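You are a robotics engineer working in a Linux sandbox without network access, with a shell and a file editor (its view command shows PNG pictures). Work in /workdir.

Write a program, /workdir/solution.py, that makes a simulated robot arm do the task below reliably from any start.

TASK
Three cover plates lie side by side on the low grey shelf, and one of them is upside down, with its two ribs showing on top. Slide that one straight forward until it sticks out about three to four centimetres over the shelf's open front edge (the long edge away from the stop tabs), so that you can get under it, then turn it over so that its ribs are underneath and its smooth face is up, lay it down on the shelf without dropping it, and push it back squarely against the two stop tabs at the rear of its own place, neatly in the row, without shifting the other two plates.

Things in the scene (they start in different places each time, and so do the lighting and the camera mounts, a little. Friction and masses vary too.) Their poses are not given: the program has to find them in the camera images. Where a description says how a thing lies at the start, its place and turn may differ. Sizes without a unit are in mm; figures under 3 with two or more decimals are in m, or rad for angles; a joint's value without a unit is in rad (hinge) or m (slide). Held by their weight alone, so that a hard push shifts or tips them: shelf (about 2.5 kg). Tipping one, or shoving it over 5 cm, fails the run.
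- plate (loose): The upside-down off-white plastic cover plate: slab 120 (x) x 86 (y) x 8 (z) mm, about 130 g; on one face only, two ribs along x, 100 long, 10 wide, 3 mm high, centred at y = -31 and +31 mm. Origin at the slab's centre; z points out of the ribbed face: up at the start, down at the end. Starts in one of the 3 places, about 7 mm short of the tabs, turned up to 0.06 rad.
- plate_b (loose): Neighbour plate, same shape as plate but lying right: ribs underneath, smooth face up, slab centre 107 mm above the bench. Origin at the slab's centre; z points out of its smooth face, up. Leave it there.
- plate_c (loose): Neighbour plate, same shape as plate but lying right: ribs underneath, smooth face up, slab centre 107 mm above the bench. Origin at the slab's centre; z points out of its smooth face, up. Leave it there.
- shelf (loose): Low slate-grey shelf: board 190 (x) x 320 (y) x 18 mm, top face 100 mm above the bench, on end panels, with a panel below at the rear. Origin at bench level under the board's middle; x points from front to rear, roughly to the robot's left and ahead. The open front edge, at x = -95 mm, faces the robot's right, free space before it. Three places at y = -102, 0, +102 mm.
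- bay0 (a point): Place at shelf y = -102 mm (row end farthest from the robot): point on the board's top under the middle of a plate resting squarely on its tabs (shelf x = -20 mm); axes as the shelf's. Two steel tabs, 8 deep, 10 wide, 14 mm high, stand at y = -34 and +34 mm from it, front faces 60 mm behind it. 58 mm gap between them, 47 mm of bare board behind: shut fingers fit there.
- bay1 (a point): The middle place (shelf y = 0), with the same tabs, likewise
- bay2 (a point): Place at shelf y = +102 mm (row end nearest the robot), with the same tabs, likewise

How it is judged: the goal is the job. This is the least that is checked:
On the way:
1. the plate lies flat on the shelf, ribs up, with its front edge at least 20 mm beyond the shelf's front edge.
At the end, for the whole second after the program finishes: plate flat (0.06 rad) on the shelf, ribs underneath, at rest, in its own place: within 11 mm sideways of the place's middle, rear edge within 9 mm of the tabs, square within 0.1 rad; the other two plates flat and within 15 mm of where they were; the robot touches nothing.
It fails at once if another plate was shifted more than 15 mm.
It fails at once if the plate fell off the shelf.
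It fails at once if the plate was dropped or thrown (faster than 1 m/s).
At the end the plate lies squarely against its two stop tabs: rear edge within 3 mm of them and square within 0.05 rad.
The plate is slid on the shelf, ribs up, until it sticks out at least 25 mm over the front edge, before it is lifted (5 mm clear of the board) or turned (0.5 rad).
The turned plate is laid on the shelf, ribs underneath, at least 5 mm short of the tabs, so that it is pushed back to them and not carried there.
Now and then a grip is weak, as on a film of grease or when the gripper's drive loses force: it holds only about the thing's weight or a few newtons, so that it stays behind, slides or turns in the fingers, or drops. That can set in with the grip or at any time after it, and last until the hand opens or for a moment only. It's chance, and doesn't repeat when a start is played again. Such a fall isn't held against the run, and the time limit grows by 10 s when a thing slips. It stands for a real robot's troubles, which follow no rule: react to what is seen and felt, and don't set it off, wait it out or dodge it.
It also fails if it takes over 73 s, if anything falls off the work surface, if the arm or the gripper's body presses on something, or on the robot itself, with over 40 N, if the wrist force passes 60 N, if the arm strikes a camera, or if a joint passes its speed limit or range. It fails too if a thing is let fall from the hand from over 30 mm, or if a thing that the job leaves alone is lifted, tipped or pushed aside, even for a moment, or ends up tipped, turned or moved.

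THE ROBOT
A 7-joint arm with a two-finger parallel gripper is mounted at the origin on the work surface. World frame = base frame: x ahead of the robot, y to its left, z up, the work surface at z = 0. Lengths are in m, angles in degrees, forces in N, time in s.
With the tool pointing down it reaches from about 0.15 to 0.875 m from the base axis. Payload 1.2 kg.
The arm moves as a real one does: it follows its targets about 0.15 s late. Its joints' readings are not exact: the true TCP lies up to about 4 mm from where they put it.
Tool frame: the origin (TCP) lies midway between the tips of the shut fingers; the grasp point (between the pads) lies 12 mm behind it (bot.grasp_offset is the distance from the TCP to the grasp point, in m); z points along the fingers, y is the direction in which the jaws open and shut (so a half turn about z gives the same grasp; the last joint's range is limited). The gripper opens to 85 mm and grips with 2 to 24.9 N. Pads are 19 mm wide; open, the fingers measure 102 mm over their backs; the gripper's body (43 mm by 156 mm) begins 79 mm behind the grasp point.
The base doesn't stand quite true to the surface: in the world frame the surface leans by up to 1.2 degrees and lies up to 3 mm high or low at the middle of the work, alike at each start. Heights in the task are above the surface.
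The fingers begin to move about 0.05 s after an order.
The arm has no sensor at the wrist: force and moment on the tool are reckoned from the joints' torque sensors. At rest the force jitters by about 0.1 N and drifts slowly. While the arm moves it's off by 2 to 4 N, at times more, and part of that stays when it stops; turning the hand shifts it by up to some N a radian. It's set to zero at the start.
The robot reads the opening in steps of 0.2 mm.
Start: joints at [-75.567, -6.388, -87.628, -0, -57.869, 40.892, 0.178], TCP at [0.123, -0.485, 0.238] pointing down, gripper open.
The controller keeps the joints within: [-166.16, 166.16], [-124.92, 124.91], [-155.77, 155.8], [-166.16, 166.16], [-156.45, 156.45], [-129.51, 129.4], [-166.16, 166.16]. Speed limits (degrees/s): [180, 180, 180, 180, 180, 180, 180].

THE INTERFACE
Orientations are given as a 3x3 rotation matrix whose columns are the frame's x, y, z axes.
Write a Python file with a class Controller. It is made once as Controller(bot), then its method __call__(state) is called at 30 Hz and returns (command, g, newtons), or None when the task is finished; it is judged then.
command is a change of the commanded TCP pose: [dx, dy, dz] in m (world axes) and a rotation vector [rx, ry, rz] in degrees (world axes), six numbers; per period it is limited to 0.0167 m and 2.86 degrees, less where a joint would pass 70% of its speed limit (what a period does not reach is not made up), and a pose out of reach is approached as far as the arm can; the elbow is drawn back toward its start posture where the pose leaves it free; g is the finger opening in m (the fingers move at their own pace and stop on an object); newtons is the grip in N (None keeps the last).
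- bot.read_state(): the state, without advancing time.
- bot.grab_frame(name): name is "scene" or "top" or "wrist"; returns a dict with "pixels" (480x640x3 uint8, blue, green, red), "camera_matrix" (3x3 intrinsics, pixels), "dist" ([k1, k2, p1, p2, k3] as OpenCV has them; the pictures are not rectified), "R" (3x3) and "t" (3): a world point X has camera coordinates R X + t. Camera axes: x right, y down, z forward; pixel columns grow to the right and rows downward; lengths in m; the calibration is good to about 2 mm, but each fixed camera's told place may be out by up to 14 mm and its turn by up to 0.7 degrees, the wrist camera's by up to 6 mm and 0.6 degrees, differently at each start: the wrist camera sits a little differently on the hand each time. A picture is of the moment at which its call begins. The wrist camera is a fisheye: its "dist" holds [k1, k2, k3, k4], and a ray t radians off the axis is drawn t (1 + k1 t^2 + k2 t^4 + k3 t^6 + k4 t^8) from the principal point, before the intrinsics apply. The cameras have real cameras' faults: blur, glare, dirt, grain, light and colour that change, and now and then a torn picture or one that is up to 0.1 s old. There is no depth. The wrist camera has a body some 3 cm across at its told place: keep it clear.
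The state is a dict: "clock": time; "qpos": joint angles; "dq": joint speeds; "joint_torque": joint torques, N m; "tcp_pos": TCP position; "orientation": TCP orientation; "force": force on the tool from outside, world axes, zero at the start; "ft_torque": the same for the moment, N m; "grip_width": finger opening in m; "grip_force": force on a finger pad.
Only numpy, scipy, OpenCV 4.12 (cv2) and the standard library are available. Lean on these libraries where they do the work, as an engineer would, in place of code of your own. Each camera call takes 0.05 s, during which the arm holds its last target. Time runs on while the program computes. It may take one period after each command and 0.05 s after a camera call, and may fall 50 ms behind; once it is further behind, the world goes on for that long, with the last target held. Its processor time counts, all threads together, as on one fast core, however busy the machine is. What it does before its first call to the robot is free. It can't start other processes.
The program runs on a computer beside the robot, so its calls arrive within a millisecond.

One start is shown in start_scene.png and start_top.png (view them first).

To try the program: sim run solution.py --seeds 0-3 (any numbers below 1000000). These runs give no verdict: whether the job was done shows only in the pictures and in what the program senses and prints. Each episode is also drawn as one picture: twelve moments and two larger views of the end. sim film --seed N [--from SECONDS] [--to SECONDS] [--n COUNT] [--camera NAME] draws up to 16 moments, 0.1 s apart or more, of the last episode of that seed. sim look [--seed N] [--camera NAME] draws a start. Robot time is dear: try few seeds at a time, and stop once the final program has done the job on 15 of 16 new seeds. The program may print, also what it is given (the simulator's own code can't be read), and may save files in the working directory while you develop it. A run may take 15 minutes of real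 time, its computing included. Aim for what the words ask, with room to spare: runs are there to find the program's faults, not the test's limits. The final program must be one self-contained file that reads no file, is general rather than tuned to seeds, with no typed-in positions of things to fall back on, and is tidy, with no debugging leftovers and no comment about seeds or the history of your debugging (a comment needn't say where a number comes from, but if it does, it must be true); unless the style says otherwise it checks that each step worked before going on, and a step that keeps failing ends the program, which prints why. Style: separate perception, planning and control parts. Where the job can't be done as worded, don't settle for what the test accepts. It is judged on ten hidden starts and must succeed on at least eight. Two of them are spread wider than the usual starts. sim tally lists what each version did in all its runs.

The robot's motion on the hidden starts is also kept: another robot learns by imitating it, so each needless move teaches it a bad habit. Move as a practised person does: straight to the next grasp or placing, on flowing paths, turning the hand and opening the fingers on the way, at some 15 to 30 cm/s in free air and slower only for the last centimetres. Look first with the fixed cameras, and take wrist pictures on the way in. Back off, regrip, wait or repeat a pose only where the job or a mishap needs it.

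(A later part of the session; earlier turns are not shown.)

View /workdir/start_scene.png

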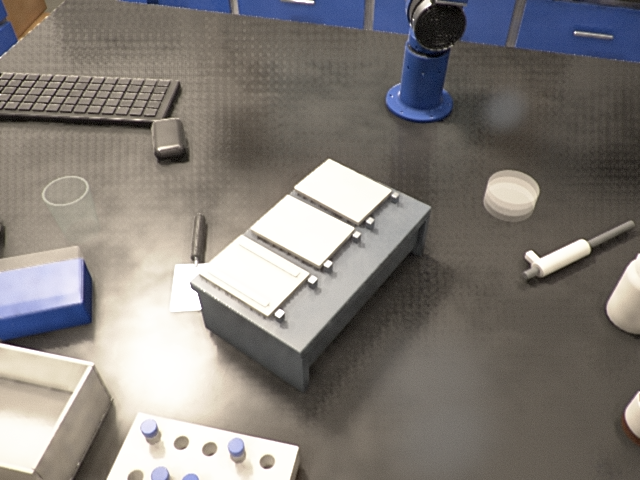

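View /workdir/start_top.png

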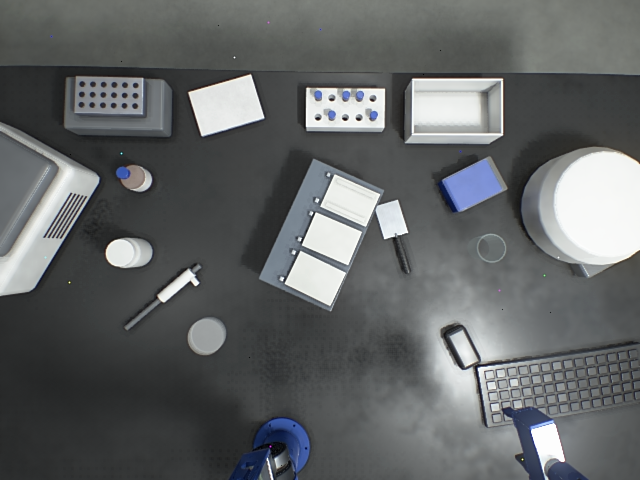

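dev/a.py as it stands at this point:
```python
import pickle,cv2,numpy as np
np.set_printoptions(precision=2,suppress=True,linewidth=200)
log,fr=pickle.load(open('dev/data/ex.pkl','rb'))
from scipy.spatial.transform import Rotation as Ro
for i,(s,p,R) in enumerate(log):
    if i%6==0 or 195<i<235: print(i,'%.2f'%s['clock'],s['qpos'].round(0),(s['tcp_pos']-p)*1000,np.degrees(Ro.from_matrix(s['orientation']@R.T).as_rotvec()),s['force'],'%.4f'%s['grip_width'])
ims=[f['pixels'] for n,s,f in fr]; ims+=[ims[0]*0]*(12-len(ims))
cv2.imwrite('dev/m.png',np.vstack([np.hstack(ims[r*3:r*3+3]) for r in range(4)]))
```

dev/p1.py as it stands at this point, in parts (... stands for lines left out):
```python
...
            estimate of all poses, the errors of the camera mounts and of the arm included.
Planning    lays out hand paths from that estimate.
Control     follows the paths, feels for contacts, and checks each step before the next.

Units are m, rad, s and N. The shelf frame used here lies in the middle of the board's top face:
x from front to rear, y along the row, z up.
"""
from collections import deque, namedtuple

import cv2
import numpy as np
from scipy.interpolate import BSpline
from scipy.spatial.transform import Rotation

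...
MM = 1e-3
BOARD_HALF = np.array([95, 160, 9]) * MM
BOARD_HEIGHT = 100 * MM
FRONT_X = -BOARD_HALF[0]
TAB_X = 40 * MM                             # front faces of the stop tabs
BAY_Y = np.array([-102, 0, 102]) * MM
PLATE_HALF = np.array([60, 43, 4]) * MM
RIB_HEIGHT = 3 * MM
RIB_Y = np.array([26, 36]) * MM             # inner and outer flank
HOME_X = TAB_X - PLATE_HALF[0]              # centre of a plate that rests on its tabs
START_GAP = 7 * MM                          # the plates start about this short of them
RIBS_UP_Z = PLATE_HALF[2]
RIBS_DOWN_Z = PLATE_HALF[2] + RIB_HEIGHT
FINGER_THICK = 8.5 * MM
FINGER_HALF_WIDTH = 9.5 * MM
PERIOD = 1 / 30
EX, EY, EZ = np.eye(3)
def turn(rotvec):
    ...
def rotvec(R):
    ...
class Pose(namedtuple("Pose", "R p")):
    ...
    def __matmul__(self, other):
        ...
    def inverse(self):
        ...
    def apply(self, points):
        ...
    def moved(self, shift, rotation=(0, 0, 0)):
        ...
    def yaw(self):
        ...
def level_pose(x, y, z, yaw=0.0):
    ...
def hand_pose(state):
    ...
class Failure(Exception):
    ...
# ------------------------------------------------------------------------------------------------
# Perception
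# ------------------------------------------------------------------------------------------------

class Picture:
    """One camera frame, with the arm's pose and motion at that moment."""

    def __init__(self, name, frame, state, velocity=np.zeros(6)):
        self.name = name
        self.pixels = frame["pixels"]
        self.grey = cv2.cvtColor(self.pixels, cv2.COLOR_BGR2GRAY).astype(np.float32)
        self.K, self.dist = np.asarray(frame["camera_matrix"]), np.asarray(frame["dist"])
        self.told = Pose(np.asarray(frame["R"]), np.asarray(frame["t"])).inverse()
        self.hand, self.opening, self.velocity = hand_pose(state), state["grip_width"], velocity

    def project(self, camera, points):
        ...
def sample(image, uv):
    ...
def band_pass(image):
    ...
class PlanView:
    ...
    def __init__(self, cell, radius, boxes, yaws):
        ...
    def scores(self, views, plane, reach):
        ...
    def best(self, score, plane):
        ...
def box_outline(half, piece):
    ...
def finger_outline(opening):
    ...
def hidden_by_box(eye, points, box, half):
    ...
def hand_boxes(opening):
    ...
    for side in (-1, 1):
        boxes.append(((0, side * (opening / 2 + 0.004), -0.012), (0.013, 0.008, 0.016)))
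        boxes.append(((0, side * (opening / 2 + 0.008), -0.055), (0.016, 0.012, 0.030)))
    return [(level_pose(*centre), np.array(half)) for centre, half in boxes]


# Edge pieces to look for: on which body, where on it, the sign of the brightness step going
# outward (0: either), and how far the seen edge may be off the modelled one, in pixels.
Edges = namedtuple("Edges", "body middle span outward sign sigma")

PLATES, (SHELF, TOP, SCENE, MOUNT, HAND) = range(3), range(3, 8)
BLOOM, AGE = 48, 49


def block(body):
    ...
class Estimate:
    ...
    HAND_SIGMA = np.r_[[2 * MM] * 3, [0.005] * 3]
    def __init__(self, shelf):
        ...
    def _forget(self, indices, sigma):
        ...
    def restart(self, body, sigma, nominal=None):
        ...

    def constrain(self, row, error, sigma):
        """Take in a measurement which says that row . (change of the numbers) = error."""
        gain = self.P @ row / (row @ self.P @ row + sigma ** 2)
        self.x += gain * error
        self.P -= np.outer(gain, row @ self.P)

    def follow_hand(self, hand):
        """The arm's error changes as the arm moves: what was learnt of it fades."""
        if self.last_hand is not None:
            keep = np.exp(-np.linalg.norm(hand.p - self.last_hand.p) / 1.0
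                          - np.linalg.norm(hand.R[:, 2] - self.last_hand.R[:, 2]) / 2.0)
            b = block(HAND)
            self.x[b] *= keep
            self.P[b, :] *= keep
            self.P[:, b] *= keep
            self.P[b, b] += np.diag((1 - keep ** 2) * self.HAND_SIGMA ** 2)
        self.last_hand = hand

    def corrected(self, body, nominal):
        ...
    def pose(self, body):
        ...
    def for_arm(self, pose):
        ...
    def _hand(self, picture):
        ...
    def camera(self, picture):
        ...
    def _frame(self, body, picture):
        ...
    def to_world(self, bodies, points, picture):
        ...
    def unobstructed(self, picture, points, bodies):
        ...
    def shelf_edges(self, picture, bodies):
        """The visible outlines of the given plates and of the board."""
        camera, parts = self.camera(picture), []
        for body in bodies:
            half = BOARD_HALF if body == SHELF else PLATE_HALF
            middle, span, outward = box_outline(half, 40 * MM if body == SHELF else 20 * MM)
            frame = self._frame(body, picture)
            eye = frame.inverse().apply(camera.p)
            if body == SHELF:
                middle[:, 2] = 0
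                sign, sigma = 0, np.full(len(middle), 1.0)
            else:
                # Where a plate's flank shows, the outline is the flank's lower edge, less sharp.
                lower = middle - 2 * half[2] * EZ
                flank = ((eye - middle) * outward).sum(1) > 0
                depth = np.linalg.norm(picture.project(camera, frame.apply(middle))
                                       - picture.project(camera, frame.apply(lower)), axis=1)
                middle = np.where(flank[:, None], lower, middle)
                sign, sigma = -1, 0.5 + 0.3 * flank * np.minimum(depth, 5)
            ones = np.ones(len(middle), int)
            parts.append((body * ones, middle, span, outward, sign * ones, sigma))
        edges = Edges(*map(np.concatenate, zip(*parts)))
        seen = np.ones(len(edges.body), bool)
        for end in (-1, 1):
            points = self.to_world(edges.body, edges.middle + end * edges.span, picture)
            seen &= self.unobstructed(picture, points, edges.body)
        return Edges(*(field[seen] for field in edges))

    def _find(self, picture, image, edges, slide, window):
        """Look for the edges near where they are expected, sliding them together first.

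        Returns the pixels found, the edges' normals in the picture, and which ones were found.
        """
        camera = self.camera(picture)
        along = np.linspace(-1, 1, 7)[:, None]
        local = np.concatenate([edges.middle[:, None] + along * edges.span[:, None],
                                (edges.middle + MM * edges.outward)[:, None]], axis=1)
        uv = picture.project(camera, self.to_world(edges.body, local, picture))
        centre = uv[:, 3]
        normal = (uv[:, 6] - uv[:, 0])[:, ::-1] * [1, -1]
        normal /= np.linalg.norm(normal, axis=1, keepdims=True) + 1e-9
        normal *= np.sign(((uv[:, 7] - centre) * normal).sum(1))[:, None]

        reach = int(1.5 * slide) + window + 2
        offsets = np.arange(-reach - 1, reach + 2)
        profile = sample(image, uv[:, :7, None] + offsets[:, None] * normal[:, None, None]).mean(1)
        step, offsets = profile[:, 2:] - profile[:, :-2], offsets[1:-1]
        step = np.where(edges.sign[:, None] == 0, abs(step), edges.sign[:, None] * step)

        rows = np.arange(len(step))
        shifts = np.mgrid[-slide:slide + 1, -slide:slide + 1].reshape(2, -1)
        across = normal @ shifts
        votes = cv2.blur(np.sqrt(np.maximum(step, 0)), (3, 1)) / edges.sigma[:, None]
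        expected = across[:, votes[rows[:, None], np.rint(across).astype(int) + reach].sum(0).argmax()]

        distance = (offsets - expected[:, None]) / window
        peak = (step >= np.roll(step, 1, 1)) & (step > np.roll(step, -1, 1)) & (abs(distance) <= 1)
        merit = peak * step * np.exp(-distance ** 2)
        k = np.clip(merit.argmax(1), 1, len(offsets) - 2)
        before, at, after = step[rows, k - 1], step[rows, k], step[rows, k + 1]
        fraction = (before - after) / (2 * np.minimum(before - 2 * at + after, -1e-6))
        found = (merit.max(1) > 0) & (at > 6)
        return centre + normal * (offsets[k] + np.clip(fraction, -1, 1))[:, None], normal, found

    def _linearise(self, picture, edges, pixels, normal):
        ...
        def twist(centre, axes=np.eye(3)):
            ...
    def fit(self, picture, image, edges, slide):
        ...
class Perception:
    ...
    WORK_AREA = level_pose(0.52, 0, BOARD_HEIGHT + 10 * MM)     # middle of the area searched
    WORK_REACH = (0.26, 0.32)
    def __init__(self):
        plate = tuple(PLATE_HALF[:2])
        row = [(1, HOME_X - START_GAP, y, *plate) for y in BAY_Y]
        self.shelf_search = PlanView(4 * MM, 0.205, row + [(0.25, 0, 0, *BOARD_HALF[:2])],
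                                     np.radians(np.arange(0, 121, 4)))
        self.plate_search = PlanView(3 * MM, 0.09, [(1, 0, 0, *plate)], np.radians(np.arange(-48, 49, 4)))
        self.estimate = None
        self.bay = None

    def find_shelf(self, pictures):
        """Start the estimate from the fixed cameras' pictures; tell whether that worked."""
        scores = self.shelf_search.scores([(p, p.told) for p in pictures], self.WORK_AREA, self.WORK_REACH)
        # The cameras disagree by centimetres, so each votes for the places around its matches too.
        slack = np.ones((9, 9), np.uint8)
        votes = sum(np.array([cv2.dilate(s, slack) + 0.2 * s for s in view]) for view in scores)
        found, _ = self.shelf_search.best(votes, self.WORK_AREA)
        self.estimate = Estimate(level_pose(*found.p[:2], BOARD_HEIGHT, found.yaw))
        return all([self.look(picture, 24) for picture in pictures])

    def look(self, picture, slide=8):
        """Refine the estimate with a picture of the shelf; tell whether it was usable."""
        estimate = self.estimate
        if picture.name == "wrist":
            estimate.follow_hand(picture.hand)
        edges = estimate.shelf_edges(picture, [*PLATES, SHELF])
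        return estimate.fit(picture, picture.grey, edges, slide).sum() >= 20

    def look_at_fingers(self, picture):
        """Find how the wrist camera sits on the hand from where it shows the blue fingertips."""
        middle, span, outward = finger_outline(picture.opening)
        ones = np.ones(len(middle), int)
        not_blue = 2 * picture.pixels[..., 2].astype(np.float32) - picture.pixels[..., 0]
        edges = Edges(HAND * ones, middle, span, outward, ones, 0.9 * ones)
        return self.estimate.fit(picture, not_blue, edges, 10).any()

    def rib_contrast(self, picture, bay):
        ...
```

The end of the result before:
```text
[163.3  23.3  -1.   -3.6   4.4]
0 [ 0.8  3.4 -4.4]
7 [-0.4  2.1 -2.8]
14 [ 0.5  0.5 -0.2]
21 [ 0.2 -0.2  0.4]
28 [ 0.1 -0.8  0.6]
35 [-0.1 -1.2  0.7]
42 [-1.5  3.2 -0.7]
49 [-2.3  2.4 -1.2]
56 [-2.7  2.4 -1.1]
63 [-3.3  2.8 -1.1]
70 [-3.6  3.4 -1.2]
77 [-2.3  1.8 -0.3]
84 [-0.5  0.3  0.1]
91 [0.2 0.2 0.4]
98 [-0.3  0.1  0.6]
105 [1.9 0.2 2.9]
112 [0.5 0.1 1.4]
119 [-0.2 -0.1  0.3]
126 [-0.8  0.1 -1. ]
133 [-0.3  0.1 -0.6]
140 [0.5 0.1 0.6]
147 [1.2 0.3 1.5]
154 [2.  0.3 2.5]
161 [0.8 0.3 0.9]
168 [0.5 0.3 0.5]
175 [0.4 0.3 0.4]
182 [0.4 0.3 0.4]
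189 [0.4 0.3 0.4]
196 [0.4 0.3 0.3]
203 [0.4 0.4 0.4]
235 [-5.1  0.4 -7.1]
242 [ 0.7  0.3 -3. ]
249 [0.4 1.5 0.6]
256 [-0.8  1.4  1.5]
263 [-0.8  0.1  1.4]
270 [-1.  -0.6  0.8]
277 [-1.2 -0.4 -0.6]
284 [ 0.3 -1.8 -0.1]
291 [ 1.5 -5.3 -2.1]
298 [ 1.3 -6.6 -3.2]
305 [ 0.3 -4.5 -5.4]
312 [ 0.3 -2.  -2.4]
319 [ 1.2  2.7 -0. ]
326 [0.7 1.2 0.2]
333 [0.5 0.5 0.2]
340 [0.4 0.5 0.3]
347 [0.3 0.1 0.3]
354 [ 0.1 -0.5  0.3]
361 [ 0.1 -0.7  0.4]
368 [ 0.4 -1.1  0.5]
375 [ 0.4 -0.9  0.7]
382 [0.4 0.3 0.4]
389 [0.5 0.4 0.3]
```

```bash
cd /workdir; python3 - <<'E'
s=open('dev/p1.py').read()
def rep(a,b):
    global s
    assert s.count(a)==1,a
    s=s.replace(a,b)
rep('''# outward (0: either), and how far the seen edge may be off the modelled one, in pixels.
Edges = namedtuple("Edges", "body middle span outward sign sigma")''','''# outward (0: either), how exactly it shows and how far away it may be sought (both in pixels).
Edges = namedtuple("Edges", "body middle span outward sign sigma limit")


def edge_set(body, middle, span, outward, sign, sigma, limit=np.inf):
    ones = np.ones(len(middle), int)
    return Edges(body * ones, middle, span, outward, sign * ones, sigma * ones, limit * ones)


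def select(edges, chosen):
    return Edges(*(field[chosen] for field in edges))
''')
a=s.index("            half = BOARD_HALF if body == SHELF"); b=s.index("        edges = Edges(*map(np.conc")
s=s[:a]+'''            if body == SHELF:
                middle, span, outward = box_outline(BOARD_HALF * [1, 1, 0], 40 * MM)
                parts.append(edge_set(body, middle, span, outward, 0, 1.0))
                continue
            frame = self._frame(body, picture)
            upper, span, outward = box_outline(PLATE_HALF, 20 * MM)
            lower = upper * [1, 1, -1]
            flank = ((frame.inverse().apply(camera.p) - upper) * outward).sum(1) > 0
            parts.append(select(edge_set(body, upper, span, outward, -1, 0.5), ~flank))
            # A flank that shows gives two steps in brightness, which merge if it looks narrow.
            depth = np.linalg.norm(picture.project(camera, frame.apply(upper))
                                   - picture.project(camera, frame.apply(lower)), axis=1)
            narrow = depth < 4.5
            parts.append(select(edge_set(body, upper * [1, 1, 0], span, outward, -1, 0.5 + 0.35 * depth),
                                flank & narrow))
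            for middle in (upper, lower):
                parts.append(select(edge_set(body, middle, span, -EZ + 0 * outward, -1, 0.9, depth / 2),
                                    flank & ~narrow))
'''+s[b:]
rep("        return Edges(*(field[seen] for field in edges))","        return select(edges, seen)")
rep("distance = (offsets - expected[:, None]) / window","distance = (offsets - expected[:, None]) / np.minimum(window, edges.limit)[:, None]")
a=s.index("        middle, span, outward = finger_outline(pic"); b=s.index("        return self.estimate.fit(picture, not_blue")
s=s[:a]+'''        edges = edge_set(HAND, *finger_outline(picture.opening), 1, 0.9)
        not_blue = 2 * picture.pixels[..., 2].astype(np.float32) - picture.pixels[..., 0]
'''+s[b:]
rep('''    def follow_hand(self, hand):''','''    def loosen(self, body, sigma):
        self.P[block(body), block(body)] += np.diag(np.square(sigma))

    def follow_hand(self, hand):''')
rep('''            b = block(HAND)
''','''            b = block(HAND)
''')
rep("            self.P[b, b] += np.diag((1 - keep ** 2) * self.HAND_SIGMA ** 2)","            self.loosen(HAND, np.sqrt(1 - keep ** 2) * self.HAND_SIGMA)")
a=s.index("        return all([self.look(picture, 24)"); b=s.index("    def look_at_fingers")
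s=s[:a]+'''        return any([len(self.look(picture, 24)) > 0 for picture in pictures])

    def look(self, picture, slide=8):
        """Refine the estimate with a picture; return the bodies of the edge pieces that fitted."""
        estimate = self.estimate
        if picture.name == "wrist":
            estimate.follow_hand(picture.hand)
        edges = estimate.shelf_edges(picture, [*PLATES, SHELF])
        return edges.body[estimate.fit(picture, picture.grey, edges, slide)]

'''+s[b:]
rep("        self.bay = None\n","        self.bay = None         # the place of the plate to be turned\n        self.ribs_up = True\n        self.rib_evidence = np.zeros(3)\n")
rep('''    def find_shelf(self''','''    @property
    def plate(self):
        return self.estimate.pose(self.bay)

    def find_shelf(self''')
s+='''    def choose_plate(self, pictures):
        """Pick the plate that shows ribs; tell whether the choice is clear."""
        self.rib_evidence += [sum(self.rib_contrast(p, bay) for p in pictures) for bay in PLATES]
        heights = np.array([self.estimate.pose(bay).p[2] for bay in PLATES])
        evidence = self.rib_evidence - 0.3 * heights / MM       # it also lies lower
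        self.bay = int(evidence.argmax())
        return evidence.max() - np.median(evidence) > 1.2

    def settle_heights(self):
        """Once it is known which plate lies ribs up, the height of each is known too."""
        for bay in PLATES:
            row = np.zeros(len(self.estimate.x))
            row[block(bay)][2] = 1
            height = RIBS_UP_Z if bay == self.bay else RIBS_DOWN_Z
            self.estimate.constrain(row, height - self.estimate.pose(bay).p[2], 0.2 * MM)

    def note_touch(self, hand):
        """The fingertips touch the board with the joints reading this pose."""
        estimate = self.estimate
        estimate.follow_hand(hand)
        shelf = estimate.pose(SHELF)
        up, lever = shelf.R[:, 2], estimate.corrected(HAND, hand).p - shelf.p
        row = np.zeros(len(estimate.x))
        row[block(HAND)][:3] = up
        row[block(SHELF)] = np.r_[-up, np.cross(up, lever)]
        estimate.constrain(row, -up @ lever, 0.7 * MM)

    def find_plate(self, pictures, x, z, doubt=0.3 * MM):
        """Find the moved plate, about level at height z and around x; tell whether that worked."""
        estimate = self.estimate
        around = level_pose(x, BAY_Y[self.bay], z)
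        views = [(p, estimate.camera(p)) for p in pictures]
        face = estimate.pose(SHELF) @ around @ level_pose(0, 0, PLATE_HALF[2] / 2)
        score = self.plate_search.scores(views, face, (0.045, 0.045)).sum(0)
        estimate.restart(self.bay, [3 * MM, 3 * MM, doubt, 10 * doubt, 10 * doubt, 0.04],
                         self.plate_search.best(score, around)[0])
        estimate.loosen(SHELF, [0.7 * MM, 0.7 * MM, 0, 0, 0, 0.002])
        fitted = [np.sum(self.look(picture, 3) == self.bay) for picture in pictures]
        spread = np.sqrt(np.diag(estimate.P)[block(self.bay)][:2])
        return max(fitted) >= 11 and spread.max() < 1.5 * MM

    def judge_side(self, pictures):
        self.ribs_up = sum(self.rib_contrast(p, self.bay) for p in pictures) > 1.5
'''
open('dev/p1.py','w').write(s)
E
cat > dev/p2.py <<'E'


# ------------------------------------------------------------------------------------------------
# Planning
# ------------------------------------------------------------------------------------------------

FREE_SPEED = 0.28
TURN_SPEED = np.radians(78)
ACCELERATION = 0.6
SLIDE_SPEED = 0.06
TOUCH_SPEED = 0.02
PRESS_SPEED = 0.01

OVERHANG = 35 * MM          # how far the plate is slid out
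EDGE_CLEARANCE = 7 * MM     # from the fingertips to the board's front edge, holding the plate
MAX_DEPTH = 30 * MM         # of the plate between the fingers
TURN_CLEARANCE = 8 * MM     # from the turning plate to the board
TOUCH_HEIGHT = 12 * MM      # from here the fingers feel their way down
SLIDE_HEIGHT = 3 * MM
PUSH_HEIGHT = 12.5 * MM     # the lower shut finger clears the board and meets the slab
PRESS_GAP = 7 * MM          # from here the plate feels its way to the tabs
OPENING = 34 * MM
GRIP_FORCE = 24.9
DOWN = np.pi / 2


class Stance(namedtuple("Stance", "x y z yaw pitch roll", defaults=(0.0, 0.0, 0.0))):
    """The hand's pose in the shelf frame.

    With all angles zero the fingers point to the rear, one above the other, with the wrist camera
    toward the row's far end. Pitch tips them down. Roll runs from 0 to pi with the camera passing
    underneath, which is the half turn that the last joint's range allows.
    """

    LEVEL = np.array([EY, EZ, EX]).T

    @property
    def pose(self):
        R = turn(self.yaw * EZ) @ turn(self.pitch * EY) @ turn(self.roll * EX) @ self.LEVEL
        return Pose(R, np.array(self[:3]))

    def shifted(self, shift):
        return Stance(*np.add(self[:3], shift), *self[3:])

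    def advanced(self, distance):
        return self.shifted(distance * self.pose.R[:, 2])

    @property
    def square_roll(self):
        return np.pi * (self.roll > np.pi / 2)


class Path:
    """A B-spline from a stance past (stance, speed limit) control points, with its timing."""

    def __init__(self, start, points, start_speed=0.0, end_speed=0.0):
        control = np.array([[*start, points[0][1]]] + [[*stance, speed] for stance, speed in points])
        degree = min(3, len(control) - 1)
        knots = np.r_[[0] * degree, np.linspace(0, 1, len(control) - degree + 1), [1] * degree]
        curve = BSpline(knots, control, degree)(np.linspace(0, 1, 200))
        self.stances, self.end = curve[:, :6], Stance(*control[-1, :6])

        lever = FREE_SPEED / TURN_SPEED         # counts turning as travel
        steps = np.diff(self.stances, axis=0) * np.repeat([1, lever], 3)
        travel, turning = (np.linalg.norm(part, axis=1) + 1e-9 for part in np.hsplit(steps, 2))
        length = np.hypot(travel, turning)
        limit = length * np.minimum(curve[1:, 6] / travel, FREE_SPEED / turning)
        bend = np.linalg.norm(np.diff(steps / length[:, None], axis=0), axis=1) / length[1:] + 1e-9
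        speed = np.r_[start_speed, np.minimum(limit[:-1], np.sqrt(2 * ACCELERATION / bend)), end_speed]
        gain = 2 * ACCELERATION * np.r_[0, np.cumsum(length)]
        speed = np.sqrt(np.minimum(np.minimum.accumulate(speed ** 2 - gain) + gain,
                                   np.minimum.accumulate((speed ** 2 + gain)[::-1])[::-1] - gain).clip(0))
        self.times = np.r_[0, np.cumsum(2 * length / (speed[1:] + speed[:-1]))]
        self.duration = self.times[-1]

    def at(self, t):
        return Stance(*(np.interp(t, self.times, column) for column in self.stances.T))


def overhang(plate):
    return FRONT_X - plate.apply(-PLATE_HALF[0] * EX)[0]


def tab_gap(plate):
    return HOME_X - plate.p[0]


def in_line(plate, bay):
    """Whether a straight push would take the plate home."""
    return abs(plate.p[1] - BAY_Y[bay]) < 6 * MM and abs(plate.yaw) < 0.08


def fingertip_limit(yaw):
    """How far to the rear the TCP may be with a finger under the plate."""
    return FRONT_X - EDGE_CLEARANCE - FINGER_HALF_WIDTH * abs(np.sin(yaw))


def grasp_depth(plate):
    room = overhang(plate) - (FRONT_X - fingertip_limit(plate.yaw))
    return min(room / np.cos(plate.yaw), MAX_DEPTH)


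def path_behind_plate(start, plate, bay):
    """To shut fingers pointing down, just above the board behind the plate."""
    y = np.clip(plate.p[1], BAY_Y[bay] - 14 * MM, BAY_Y[bay] + 14 * MM)
    rear = plate.p[0] + PLATE_HALF[0] / np.cos(plate.yaw) + FINGER_HALF_WIDTH * abs(np.tan(plate.yaw))
    goal = Stance(rear + FINGER_THICK + 8 * MM, y, TOUCH_HEIGHT, pitch=DOWN)
    points = []
    if start.pitch < DOWN / 2:
        front = start._replace(x=FRONT_X - 0.07, z=0.08)
        points = [(front._replace(z=start.z), 0.15), (front, FREE_SPEED),
                  (front._replace(roll=0, yaw=0, pitch=DOWN / 3), FREE_SPEED)]
    elif start.z < 0.05:
        points = [(start._replace(z=0.05), 0.1)]
    points += [(goal._replace(z=0.10), FREE_SPEED), (goal._replace(z=0.055), 0.16),
               (goal._replace(z=0.03), 0.07), (goal, 0.03)]
    return Path(start, points, end_speed=TOUCH_SPEED)


def path_slide(start):
    """From behind the plate straight forward, until it sticks out."""
    level = start._replace(z=SLIDE_HEIGHT)
    goal = level._replace(x=FRONT_X - OVERHANG + 2 * PLATE_HALF[0] + FINGER_THICK)
    return Path(start, [(level, SLIDE_SPEED), (level.shifted(-4 * MM * EX), SLIDE_SPEED), (goal, SLIDE_SPEED)])


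def path_to_grasp(start, plate):
    """To one finger above and one below the middle of the plate's front edge."""
    x, y, _ = plate.apply((grasp_depth(plate) - PLATE_HALF[0]) * EX)
    goal = Stance(x, y, plate.p[2] + 1 * MM, plate.yaw, 0, start.square_roll)
    before = goal.advanced(-grasp_depth(plate) - 30 * MM)
    if start.pitch > DOWN / 2:
        points = [(start._replace(z=0.035), 0.15),
                  (before._replace(x=(start.x + before.x) / 2, z=0.07, pitch=0.55 * DOWN), FREE_SPEED),
                  (before._replace(x=before.x - 0.01, z=0.045, pitch=0.1 * DOWN), FREE_SPEED)]
    else:
        points = [(before._replace(z=max(start.z, before.z)), 0.15)]
    return Path(start, points + [(before, 0.14), (goal.advanced(-grasp_depth(plate)), 0.08), (goal, 0.05)])


def path_turn(start, bay):
    """Half a turn about the fingers, the plate's lower edge just clear of its own place."""
    end_roll = np.pi - start.square_roll
    lift = start.shifted(0.6 * TURN_CLEARANCE * EZ)
    points = [(lift, 0.08)]
    for share in np.linspace(0, 1, 13)[1:]:
        sin, cos = np.sin(share * np.pi), np.cos(share * np.pi)
        below = max(PLATE_HALF[1] * sin + PLATE_HALF[2] * abs(cos), RIB_Y[1] * sin - RIBS_DOWN_Z * cos)
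        aligned = min(1.0, 3 * share)
        points.append((Stance(start.x + aligned * (fingertip_limit(0) - start.x),
                              start.y + aligned * (BAY_Y[bay] - start.y), below + TURN_CLEARANCE,
                              (1 - aligned) * start.yaw, 0, start.roll + share * (end_roll - start.roll)), 0.15))
    return Path(start, points)


def path_line_up(start, plate, bay):
    """Bring the held plate square over the middle of its place, and start down."""
    yaw = start.yaw - plate.yaw
    offset = turn(-plate.yaw * EZ) @ (plate.p - start[:3])
    goal = start._replace(x=fingertip_limit(yaw), y=BAY_Y[bay] - offset[1], yaw=yaw)
    return Path(start, [(goal, 0.06), (goal.shifted(-1.5 * MM * EZ), 0.03)], end_speed=TOUCH_SPEED)


def path_withdraw(start, plate):
    """Back along the fingers until they are clear of the plate."""
    front = plate.p[0] - PLATE_HALF[0] * np.cos(plate.yaw) - 2 * FINGER_HALF_WIDTH * abs(np.sin(plate.yaw))
    return Path(start, [(start.advanced(-max(start.x - front + 10 * MM, 5 * MM) / np.cos(start.yaw)), 0.15)])


def path_push(start, plate):
    """Shut fingers to the plate's front edge, and on until it is nearly at the tabs."""
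    front = plate.p[0] - PLATE_HALF[0]
    meet = Stance(front, plate.p[1], PUSH_HEIGHT, roll=start.square_roll)
    goal = meet._replace(x=max(HOME_X - PLATE_HALF[0] - PRESS_GAP, front - 3 * MM))
    before = meet._replace(x=min(front, FRONT_X) - 8 * MM)
    return Path(start, [(before, 0.08), (before.advanced(4 * MM), SLIDE_SPEED),
                        (goal.advanced(-5 * MM), SLIDE_SPEED), (goal, 0.02)], end_speed=PRESS_SPEED)


def path_back_off(start):
    return Path(start, [(start._replace(x=FRONT_X - 35 * MM), 0.15)])


# ------------------------------------------------------------------------------------------------
# Control
# ------------------------------------------------------------------------------------------------

LAG = 0.165                 # of the arm behind its targets
MAX_STEP, MAX_TURN = 0.0165, np.radians(2.83)
MAX_FORCE = 28.0
MAX_TRIES = 3

Record = namedtuple("Record", "clock hand force command")


def limited(vector, size):
    return vector * min(1.0, size / (np.linalg.norm(vector) + 1e-12))


class Arm:
    """Moves the hand in the shelf frame. Its motions are generators that yield once a period."""

    def __init__(self):
        self.state = None
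        self.history = deque(maxlen=30)
        self.command = None         # the pose the robot's controller is aiming at
        self.stance = None          # the pose wanted, in the shelf frame
        self.anchor = None          # the shelf frame in use, which glides to ...
        self.new_anchor = None      # ... the one last measured
        self.opening = 0.085

    def sense(self, state):
        self.state = state
        if self.command is None:
            self.command = hand_pose(state)
        self.history.append(Record(state["clock"], hand_pose(state), np.asarray(state["force"]), self.command))

    def order(self):
        shift, rotation = np.zeros(3), np.zeros(3)
        if self.stance is not None:
            self.anchor = self.anchor.moved(limited(0.3 * (self.new_anchor.p - self.anchor.p), 2 * MM),
                                            0.3 * rotvec(self.new_anchor.R @ self.anchor.R.T))
            target = self.anchor @ self.stance.pose
            shift = limited(target.p - self.command.p, MAX_STEP)
            rotation = limited(rotvec(target.R @ self.command.R.T), MAX_TURN)
            self.command = self.command.moved(shift, rotation)
        return np.r_[shift, np.degrees(rotation)], self.opening, GRIP_FORCE

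    @property
    def hand(self):
        return self.history[-1].hand

    @property
    def position(self):
        """Where the hand is in the shelf frame, by the joints' readings."""
        return self.anchor.inverse().apply(self.hand.p)

    @property
    def velocity(self):
        if len(self.history) < 3:
            return np.zeros(6)
        old, new = self.history[-3], self.history[-1]
        return np.r_[new.hand.p - old.hand.p, rotvec(new.hand.R @ old.hand.R.T)] / (new.clock - old.clock)

    @property
    def shortfall(self):
        """How far the hand is from where its targets should have brought it by now."""
        clocks = [record.clock for record in self.history]
        commands = np.array([record.command.p for record in self.history])
        then = clocks[-1] - LAG + PERIOD
        return np.array([np.interp(then, clocks, column) for column in commands.T]) - self.hand.p

    def take_up(self, shelf):
        """Start working in the shelf frame, from rest with the hand pointing down."""
        self.command = self.hand
        self.anchor, self.new_anchor = level_pose(*shelf.p, shelf.yaw), shelf
        local = self.anchor.inverse() @ self.hand
        self.stance = Stance(*local.p, np.arctan2(-local.R[0, 0], local.R[1, 0]), DOWN)

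    def rebase(self, anchor):
        """Switch to another anchor at once, leaving the hand where it is."""
        p = anchor.inverse().apply(self.anchor.apply(np.array(self.stance[:3])))
        self.stance = Stance(*p, *self.stance[3:])
        self.anchor = self.new_anchor = anchor

    def wait(self, seconds):
        end = self.state["clock"] + seconds
        while self.state["clock"] < end:
            yield

    def follow(self, path, cues=(), stop=None):
        """Follow a path; tell whether it got to the end, which it doesn't once stop() is true.

        cues: (condition on the stance, action) pairs; each action runs once, in their order.
        """
        cues = deque(cues)
        for t in np.arange(PERIOD, path.duration + PERIOD, PERIOD):
            if np.linalg.norm(self.state["force"]) > MAX_FORCE:
                raise Failure("the hand ran into something")
            if stop is not None and stop():
                return False
            if cues and cues[0][0](self.stance):
                cues.popleft()[1]()
            self.stance = path.at(t)
            yield
        return True

    def feel(self, direction, speed, distance):
        """Creep along a direction until something resists; tell whether something did.

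        The force reading has an offset that wanders, so it is a rise in force that counts,
        together with the hand coming to a halt.
        """
        along = self.anchor.R @ direction
        for _ in range(round((distance / speed + LAG) / PERIOD)):
            self.stance = self.stance.shifted(speed * PERIOD * direction)
            yield
            recent = list(self.history)[-18:]
            resistance = np.array([-record.force @ along for record in recent])
            rise = resistance[-2:].mean() - np.median(resistance[:-5])
            pace = (recent[-1].hand.p - recent[-4].hand.p) @ along / (recent[-1].clock - recent[-4].clock)
            if rise > 5.0 or (rise > 2.0 and pace < 0.35 * speed and self.shortfall @ along > 1 * MM):
                beyond = (self.stance[:3] - self.position) @ direction
                self.stance = self.stance.shifted(-beyond * direction)
                return True
        return False

    def set_fingers(self, opening):
        """Open or shut the fingers and wait until they stand still."""
        self.opening = opening
        yield from self.wait(0.12)
        for _ in range(30):
            before = self.state["grip_width"]
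            yield
            if abs(self.state["grip_width"] - before) < 0.3 * MM:
                break


class Controller:
    """Looks at how the plate lies, and takes the step that this calls for, until it is home."""

    def __init__(self, bot):
        self.bot = bot
        self.perception = Perception()
        self.arm = Arm()
        self.job = self.run()

    def __call__(self, state):
        self.arm.sense(state)
        try:
            next(self.job)
        except StopIteration:
            return None
        except Failure as failure:
            print(f"Giving up: {failure}.")
            return None
        return self.arm.order()

    def run(self):
        seen = self.perception
        yield from self.survey()
        tries = Counter()
        while True:
            if seen.ribs_up or not in_line(seen.plate, seen.bay):
                needed = 23 * MM if seen.ribs_up else 14 * MM
                step = self.turn_and_lay if grasp_depth(seen.plate) >= needed else self.slide_out
            elif tries["push_home"] == 0 or tab_gap(seen.plate) > 2.5 * MM or abs(seen.plate.yaw) > 0.04:
                step = self.push_home
            else:
                print("Done: the plate lies smooth face up against its tabs.")
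                return
            tries[step.__name__] += 1
            if tries[step.__name__] > MAX_TRIES:
                raise Failure(f"the step {step.__name__} did not work in {MAX_TRIES} tries")
            yield from step()

    # Looking

    def pictures(self, *names):
        return [Picture(name, self.bot.read_state(), self.bot.grab_frame(name), self.arm.velocity)
                for name in names]

    def measured_anchor(self):
        pose = self.arm.stance.pose
        return self.perception.estimate.for_arm(pose) @ pose.inverse()

    def glance(self):
        """Correct the hand's course with a wrist picture."""
        picture, = self.pictures("wrist")
        if len(self.perception.look(picture, 16)):
            self.arm.new_anchor = self.measured_anchor()

    def survey(self):
        """Find the shelf and the upside-down plate, while the arm settles on its first target."""
        seen, arm = self.perception, self.arm
        settled = arm.state["clock"] + 0.55
        yield
        for _ in range(2 * MAX_TRIES):
            pictures = self.pictures("top", "scene")
            if seen.find_shelf(pictures) and seen.choose_plate(pictures):
                break
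            yield
        else:
            raise Failure("the cameras show no shelf with one plate upside down")
        seen.settle_heights()
        for _ in range(MAX_TRIES):
            yield
            if seen.look_at_fingers(*self.pictures("wrist")):
                break
        yield from arm.wait(settled - arm.state["clock"])
        arm.take_up(seen.estimate.pose(SHELF))

    def find_plate(self, cameras, x, z, doubt=0.3 * MM):
        """Find the plate after moving it; return the pictures that showed it."""
        for _ in range(MAX_TRIES + 1):
            pictures = self.pictures(*cameras)
            if self.perception.find_plate(pictures, x, z, doubt):
                return pictures
            cameras = ("top", "scene")
            yield from self.arm.wait(0.1)
        raise Failure("the plate is not to be seen lying flat near its place")

    # Steps

    def slide_out(self):
        """Reach behind the plate with shut fingers and slide it out over the front edge."""
        seen, arm = self.perception, self.arm

        def lower_than(height):
            return lambda stance: stance.z < height and stance.pitch > 0.95 * DOWN

        arm.opening = 0.0
        path = path_behind_plate(arm.stance, seen.plate, seen.bay)
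        yield from arm.follow(path, [(lower_than(0.085), self.glance), (lower_than(0.045), self.glance),
                                     (lower_than(0.022), self.glance)])
        if not (yield from arm.feel(-EZ, TOUCH_SPEED, TOUCH_HEIGHT + 10 * MM)):
            raise Failure("the fingers found no board behind the plate")
        seen.note_touch(arm.hand)
        anchor = self.measured_anchor()
        arm.rebase(anchor @ level_pose(0, 0, anchor.inverse().apply(arm.hand.p)[2]))
        yield from arm.follow(path_slide(arm.stance))
        yield from arm.wait(LAG)
        yield from self.find_plate(["wrist"], FRONT_X - OVERHANG + PLATE_HALF[0], seen.plate.p[2])

    def grasp(self):
        """Take the plate by its overhang; tell whether it is held firmly."""
        seen, arm = self.perception, self.arm

        def open_fingers():
            arm.opening = OPENING

        cues = [(lambda stance: stance.z > 0.028 or stance.pitch < DOWN / 2, open_fingers)]
        if arm.stance.pitch > DOWN / 2:
            cues.append((lambda stance: stance.pitch < 0.2 * DOWN, self.glance))
        yield from arm.follow(path_to_grasp(arm.stance, seen.plate), cues)
        yield from arm.wait(0.08)
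        for _ in range(MAX_TRIES):
            yield from arm.set_fingers(0.0)
            yield from arm.wait(0.06)
            if not self.holding():
                return False
            if arm.state["grip_force"] > GRIP_FORCE / 2:
                break
            yield from arm.set_fingers(OPENING / 2)
        return True

    def holding(self):
        return self.arm.state["grip_width"] > PLATE_HALF[2]

    def turn_and_lay(self):
        """Grasp the plate, turn it over if its ribs are up, and lay it down in line with its place."""
        seen, arm = self.perception, self.arm
        if not (yield from self.grasp()):
            return (yield from self.recover())
        if seen.ribs_up:
            path = path_turn(arm.stance, seen.bay)
        else:
            path = Path(arm.stance, [(arm.stance._replace(z=RIBS_DOWN_Z + TURN_CLEARANCE), 0.08)])
        if not (yield from arm.follow(path, stop=lambda: not self.holding())):
            return (yield from self.recover())
        yield from arm.wait(LAG)
        x = FRONT_X - OVERHANG + PLATE_HALF[0]
        yield from self.find_plate(["top", "scene"], x, arm.stance.z, 1.5 * MM)
        if not self.holding():
            return (yield from self.recover())
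        seen.ribs_up = False

        yield from arm.follow(path_line_up(arm.stance, seen.plate, seen.bay))
        if not (yield from arm.feel(-EZ, TOUCH_SPEED, TURN_CLEARANCE + 8 * MM)):
            raise Failure("the plate found no board to lie on")
        arm.rebase(arm.anchor @ level_pose(0, 0, arm.stance.z - RIBS_DOWN_Z))
        yield from arm.wait(0.1)
        arm.opening = 0.6 * OPENING
        yield from arm.wait(0.1)
        yield from self.find_plate(["top", "scene"], x, RIBS_DOWN_Z)
        yield from arm.follow(path_withdraw(arm.stance, seen.plate))

    def recover(self):
        """The plate is not between the fingers: draw back and see where and how it lies."""
        seen, arm = self.perception, self.arm
        print("The plate is not in the fingers; looking for it.")
        arm.opening = OPENING
        yield from arm.follow(Path(arm.stance, [(arm.stance.advanced(-0.06), 0.15)]))
        yield from arm.wait(LAG)
        x = FRONT_X - OVERHANG + PLATE_HALF[0]
        seen.judge_side((yield from self.find_plate(["top", "scene"], x, RIBS_DOWN_Z, 3 * MM)))
        yield from self.find_plate(["top", "scene"], x, RIBS_UP_Z if seen.ribs_up else RIBS_DOWN_Z, 1 * MM)

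    def push_home(self):
        """Push the plate by its front edge with shut fingers until the tabs stop it."""
        seen, arm = self.perception, self.arm
        arm.opening = 0.0
        yield from arm.wait(0.1)
        yield from arm.follow(path_push(arm.stance, seen.plate))
        yield from arm.feel(EX, PRESS_SPEED, PRESS_GAP + 7 * MM)
        yield from arm.follow(path_back_off(arm.stance))
        yield from self.find_plate(["top", "scene"], HOME_X, RIBS_DOWN_Z)
E
sed -i 's/from collections import deque/from collections import Counter, deque/; s/def __init__(self, name, frame, state, velocity=np.zeros(6))/def __init__(self, name, state, frame, velocity)/' dev/p1.py
cat dev/p1.py dev/p2.py > solution.py
cat > dev/wrap.py <<'E'

# ---- development logging ----
import pickle, time, os
np.set_printoptions(precision=1,suppress=True,linewidth=200)
_C=Controller
def desc(c,b=None):
    p=c.perception; b=p.bay if b is None else b; q=p.estimate.pose(b)
    return np.r_[(q.p-[HOME_X,BAY_Y[b],0])*1e3,np.degrees(q.yaw)]
class Controller(_C):
    def __init__(s,bot):
        super().__init__(bot); s.log=[]; s.pics=[]; s.ev=[]
        P=s.perception; A=s.arm
        def say(*a): print('%5.2f'%A.state['clock'],*a)
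        s.say=say
        lk=P.look
        def look(p,slide=8):
            r=lk(p,slide); s.ev.append((len(s.pics),p.name,P.estimate.x.copy(),dict(P.estimate.nominal)))
            if p.name=='wrist' or not len(r): say('  look',p.name,len(r),'v %.2f'%np.linalg.norm(p.velocity[:3]),'age %.3f'%P.estimate.x[AGE],'mount',P.estimate.x[36:39]*1e3,'bay',P.estimate.for_arm(level_pose(0,BAY_Y[P.bay or 0],0)).p*1e3)
            return r
        P.look=look
        fp=P.find_plate
        def find(*a):
            r=fp(*a); say('plate',r,desc(s),'overhang %.1f'%(overhang(P.plate)*1e3)); return r
        P.find_plate=find
        sh=P.settle_heights
        def sett():
            sh(); S=P.estimate.pose(SHELF); say('shelf',S.p*1e3,'%.1f'%np.degrees(S.yaw),'bay',P.bay,P.rib_evidence,*[desc(s,b) for b in PLATES])
        P.settle_heights=sett
        fe=A.feel
        def feel(*a):
            r=yield from fe(*a); say('feel',r,A.position*1e3); return r
        A.feel=feel
        gr=s.grasp
        def grasp():
            r=yield from gr(); say('grasp',r,'w %.1f f %.1f'%(A.state['grip_width']*1e3,A.state['grip_force']),(A.position-A.stance[:3])*1e3,A.state['force'],A.state['qpos']); return r
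        s.grasp=grasp
    def pictures(s,*n):
        r=super().pictures(*n); s.pics+=[(s.arm.state['clock'],{k:v for k,v in vars(p).items() if k!='grey'}) for p in r]; return r
    def __call__(s,st):
        r=super().__call__(st); A=s.arm
        if A.stance is not None: s.log.append(dict(st,stance=np.array(A.stance),pos=A.position,short=A.anchor.R.T@A.shortfall,f=A.anchor.R.T@st['force'],g=A.opening))
        if r is not None: r=fault(s,st,r)
        if r is None:
            if s.perception.bay is not None:
                e=s.perception.estimate
                fin=s.pictures('top','scene','wrist')
                for b in PLATES:
                    e.loosen(b,[2e-3,2e-3,0,0,0,.02])
                for p in fin[:2]: s.perception.look(p,3)
                s.say('end',*[desc(s,b) for b in PLATES],'shelf',e.pose(SHELF).p*1e3)
            name='/workdir/dev/data/r_%d_%d.pkl'%(time.time()*1000%1e8,os.getpid())
            plain=lambda d:{k:(tuple(v) if isinstance(v,Pose) else v) for k,v in d.items()}
            pickle.dump((s.log,[(t,plain(p)) for t,p in s.pics],[(a,b,c,plain(d)) for a,b,c,d in s.ev]),open(name,'wb')); print(name)
        return r
def fault(s,st,r): return r
E
cat > dev/go.sh <<'E'
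cd /workdir; cat solution.py dev/wrap.py $2 > dev/logged.py; sim run dev/logged.py --seeds $1 > dev/o.txt; python3 - <<'P'
import re,os
t=open('/workdir/dev/o.txt').read()
for blk in re.split(r'(?m)^(?=seed \d+:)',t):
    m=re.match(r'seed (\d+):.*?(/workdir/dev/data/r_\w+.pkl)',blk,re.S)
    if m: os.rename(m[2],'/workdir/dev/data/run%s.pkl'%m[1])
print(re.sub(r'.*data/r_.*\n','',t))
P
E
cat > dev/t3.py <<'E'
import sys; sys.path.insert(0,'.')
from solution import *
np.set_printoptions(precision=1,suppress=True,linewidth=200)
pl=level_pose(-.027,0,.004); p=path_behind_plate(Stance(-.65,.02,.138,.8,DOWN),pl,1); print(p.duration)
def show(p,dt=.15):
    print('T',p.duration)
    for t in np.r_[np.arange(0,p.duration,dt),p.duration]:
        s=p.at(t); print('%.2f'%t,np.array(s[:3])*1e3,np.degrees(s[3:]),'%.3f'%(np.linalg.norm(np.subtract(p.at(t+.01)[:3],s[:3]))*100))
show(p,.25); p=path_slide(p.end._replace(z=0)); show(p); pl=level_pose(-.07,0,.004)
p=path_to_grasp(p.end,pl); show(p,.1); p=path_turn(p.end,1); show(p)
pl=level_pose(-.07,0,.007);p=path_withdraw(p.end._replace(z=.007),pl);show(p);show(path_push(p.end,pl))
E
python3 dev/t3.py
```

```text
3.659757043522171
T 3.659757043522171
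0.00 [-650.   20.  138.] [45.8 90.   0. ] 0.078
0.25 [-630.5   19.4  136.9] [44.6 90.   0. ] 0.078
0.50 [-577.4   17.9  134. ] [41.1 90.   0. ] 0.274
0.75 [-507.8   15.9  129.9] [36.5 90.   0. ] 0.279
1.00 [-438.4   13.9  125.7] [32. 90.  0.] 0.278
1.25 [-369.3   12.   121.2] [27.4 90.   0. ] 0.276
1.50 [-300.9   10.   116.4] [23. 90.  0.] 0.273
1.75 [-233.4    8.1  111.3] [18.5 90.   0. ] 0.269
2.00 [-167.     6.2  105.6] [14.2 90.   0. ] 0.263
2.25 [-102.4    4.3   99.3] [10. 90.  0.] 0.256
2.50 [-40.4   2.6  91.7] [ 5.9 90.   0. ] 0.244
2.75 [17.4  0.9 81.2] [ 2.1 90.   0. ] 0.221
3.00 [49.4  0.  62.5] [ 0. 90.  0.] 0.121
3.25 [49.5  0.  32.8] [ 0. 90.  0.] 0.083
3.50 [49.5  0.  17.6] [ 0. 90.  0.] 0.043
3.66 [49.5  0.  12. ] [ 0. 90.  0.] 0.000
T 0.9686777142091078
0.00 [49.5  0.   0. ] [ 0. 90.  0.] 0.004
0.15 [44.6  0.   2.4] [ 0. 90.  0.] 0.060
0.30 [35.6  0.   2.8] [ 0. 90.  0.] 0.060
0.45 [26.6  0.   3. ] [ 0. 90.  0.] 0.060
0.60 [17.6  0.   3. ] [ 0. 90.  0.] 0.060
0.75 [8.6 0.  3. ] [ 0. 90.  0.] 0.060
0.90 [-0.1  0.   3. ] [ 0. 90.  0.] 0.035
0.97 [-1.5  0.   3. ] [ 0. 90.  0.] 0.000
T 2.263810337553138
0.00 [-1.5  0.   3. ] [ 0. 90.  0.] 0.024
0.10 [-1.6  0.   6.1] [ 0.  89.9  0. ] 0.057
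0.20 [-3.3  0.  14.3] [ 0.  89.1  0. ] 0.106
0.30 [-8.4  0.  24.6] [ 0.  86.5  0. ] 0.125
0.40 [-17.4   0.   34.3] [ 0.  81.9  0. ] 0.142
0.50 [-29.8   0.   42.7] [ 0.  75.7  0. ] 0.161
0.60 [-45.    0.   49.6] [ 0.  68.1  0. ] 0.166
0.70 [-60.7   0.   54.3] [ 0.  60.3  0. ] 0.162
0.80 [-76.7   0.   57.2] [ 0.  52.5  0. ] 0.162
0.90 [-92.8   0.   58.3] [ 0.  44.7  0. ] 0.163
1.00 [-109.1    0.    57.7] [ 0.  36.9  0. ] 0.164
1.10 [-125.3    0.    55. ] [ 0.  29.1  0. ] 0.164
1.20 [-140.9    0.    49.9] [ 0.  21.3  0. ] 0.164
1.30 [-154.4    0.    41.7] [ 0.  13.7  0. ] 0.144
1.40 [-161.7    0.    30.8] [0.  7.4 0. ] 0.126
1.50 [-160.1    0.    18.4] [0.  3.1 0. ] 0.134
1.60 [-149.8    0.     9.2] [0.  0.9 0. ] 0.131
1.70 [-138.6    0.     6.2] [0.  0.3 0. ] 0.102
1.80 [-129.3    0.     5.4] [0.  0.1 0. ] 0.085
1.90 [-121.3    0.     5.1] [0. 0. 0.] 0.073
2.00 [-114.5    0.     5. ] [0. 0. 0.] 0.064
2.10 [-108.4    0.     5. ] [0. 0. 0.] 0.056
2.20 [-103.4    0.     5. ] [0. 0. 0.] 0.022
2.26 [-102.    0.    5.] [0. 0. 0.] 0.000
T 2.7909992358977354
0.00 [-102.    0.    5.] [0. 0. 0.] 0.015
0.15 [-102.     0.     9.1] [0.  0.  1.4] 0.038
0.30 [-102.     0.    15.4] [0.  0.  6.8] 0.046
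0.45 [-102.     0.    23.1] [ 0.   0.  15.9] 0.057
0.60 [-102.     0.    31.2] [ 0.   0.  27.6] 0.049
0.75 [-102.    0.   38.] [ 0.   0.  39.3] 0.041
0.90 [-102.     0.    43.5] [ 0.  0. 51.] 0.032
1.05 [-102.     0.    47.6] [ 0.   0.  62.7] 0.021
1.20 [-102.    0.   50.] [ 0.   0.  74.4] 0.010
1.35 [-102.     0.    50.8] [ 0.   0.  86.1] 0.001
1.50 [-102.     0.    50.7] [ 0.   0.  97.8] 0.004
1.65 [-102.     0.    49.4] [  0.    0.  109.5] 0.015
1.80 [-102.     0.    46.4] [  0.    0.  121.2] 0.026
1.95 [-102.     0.    41.8] [  0.    0.  132.9] 0.036
2.10 [-102.     0.    35.9] [  0.    0.  144.6] 0.043
2.25 [-102.     0.    29.2] [  0.    0.  156.3] 0.046
2.40 [-102.     0.    22.6] [  0.    0.  167.4] 0.037
2.55 [-102.     0.    17.9] [  0.    0.  175.2] 0.022
2.70 [-102.     0.    15.8] [  0.    0.  178.7] 0.009
2.79 [-102.    0.   15.] [  0.   0. 180.] 0.000
T 0.5033356597361536
0.00 [-102.    0.    7.] [  0.   0. 180.] 0.008
0.15 [-108.8    0.     7. ] [  0.   0. 180.] 0.093
0.30 [-127.6    0.     7. ] [  0.   0. 180.] 0.119
0.45 [-139.1    0.     7. ] [  0.   0. 180.] 0.029
0.50 [-140.    0.    7.] [  0.   0. 180.] 0.000
T 1.0623033930421937
0.00 [-140.    0.    7.] [  0.   0. 180.] 0.007
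0.15 [-135.9    0.    11.8] [  0.   0. 180.] 0.074
0.30 [-125.6    0.    12.5] [  0.   0. 180.] 0.065
0.45 [-116.     0.    12.5] [  0.   0. 180.] 0.062
0.60 [-107.     0.    12.5] [  0.   0. 180.] 0.058
0.75 [-98.8   0.   12.5] [  0.   0. 180.] 0.051
0.90 [-91.8   0.   12.5] [  0.   0. 180.] 0.039
1.05 [-87.2   0.   12.5] [  0.   0. 180.] 0.014
1.06 [-87.    0.   12.5] [  0.   0. 180.] 0.000
```

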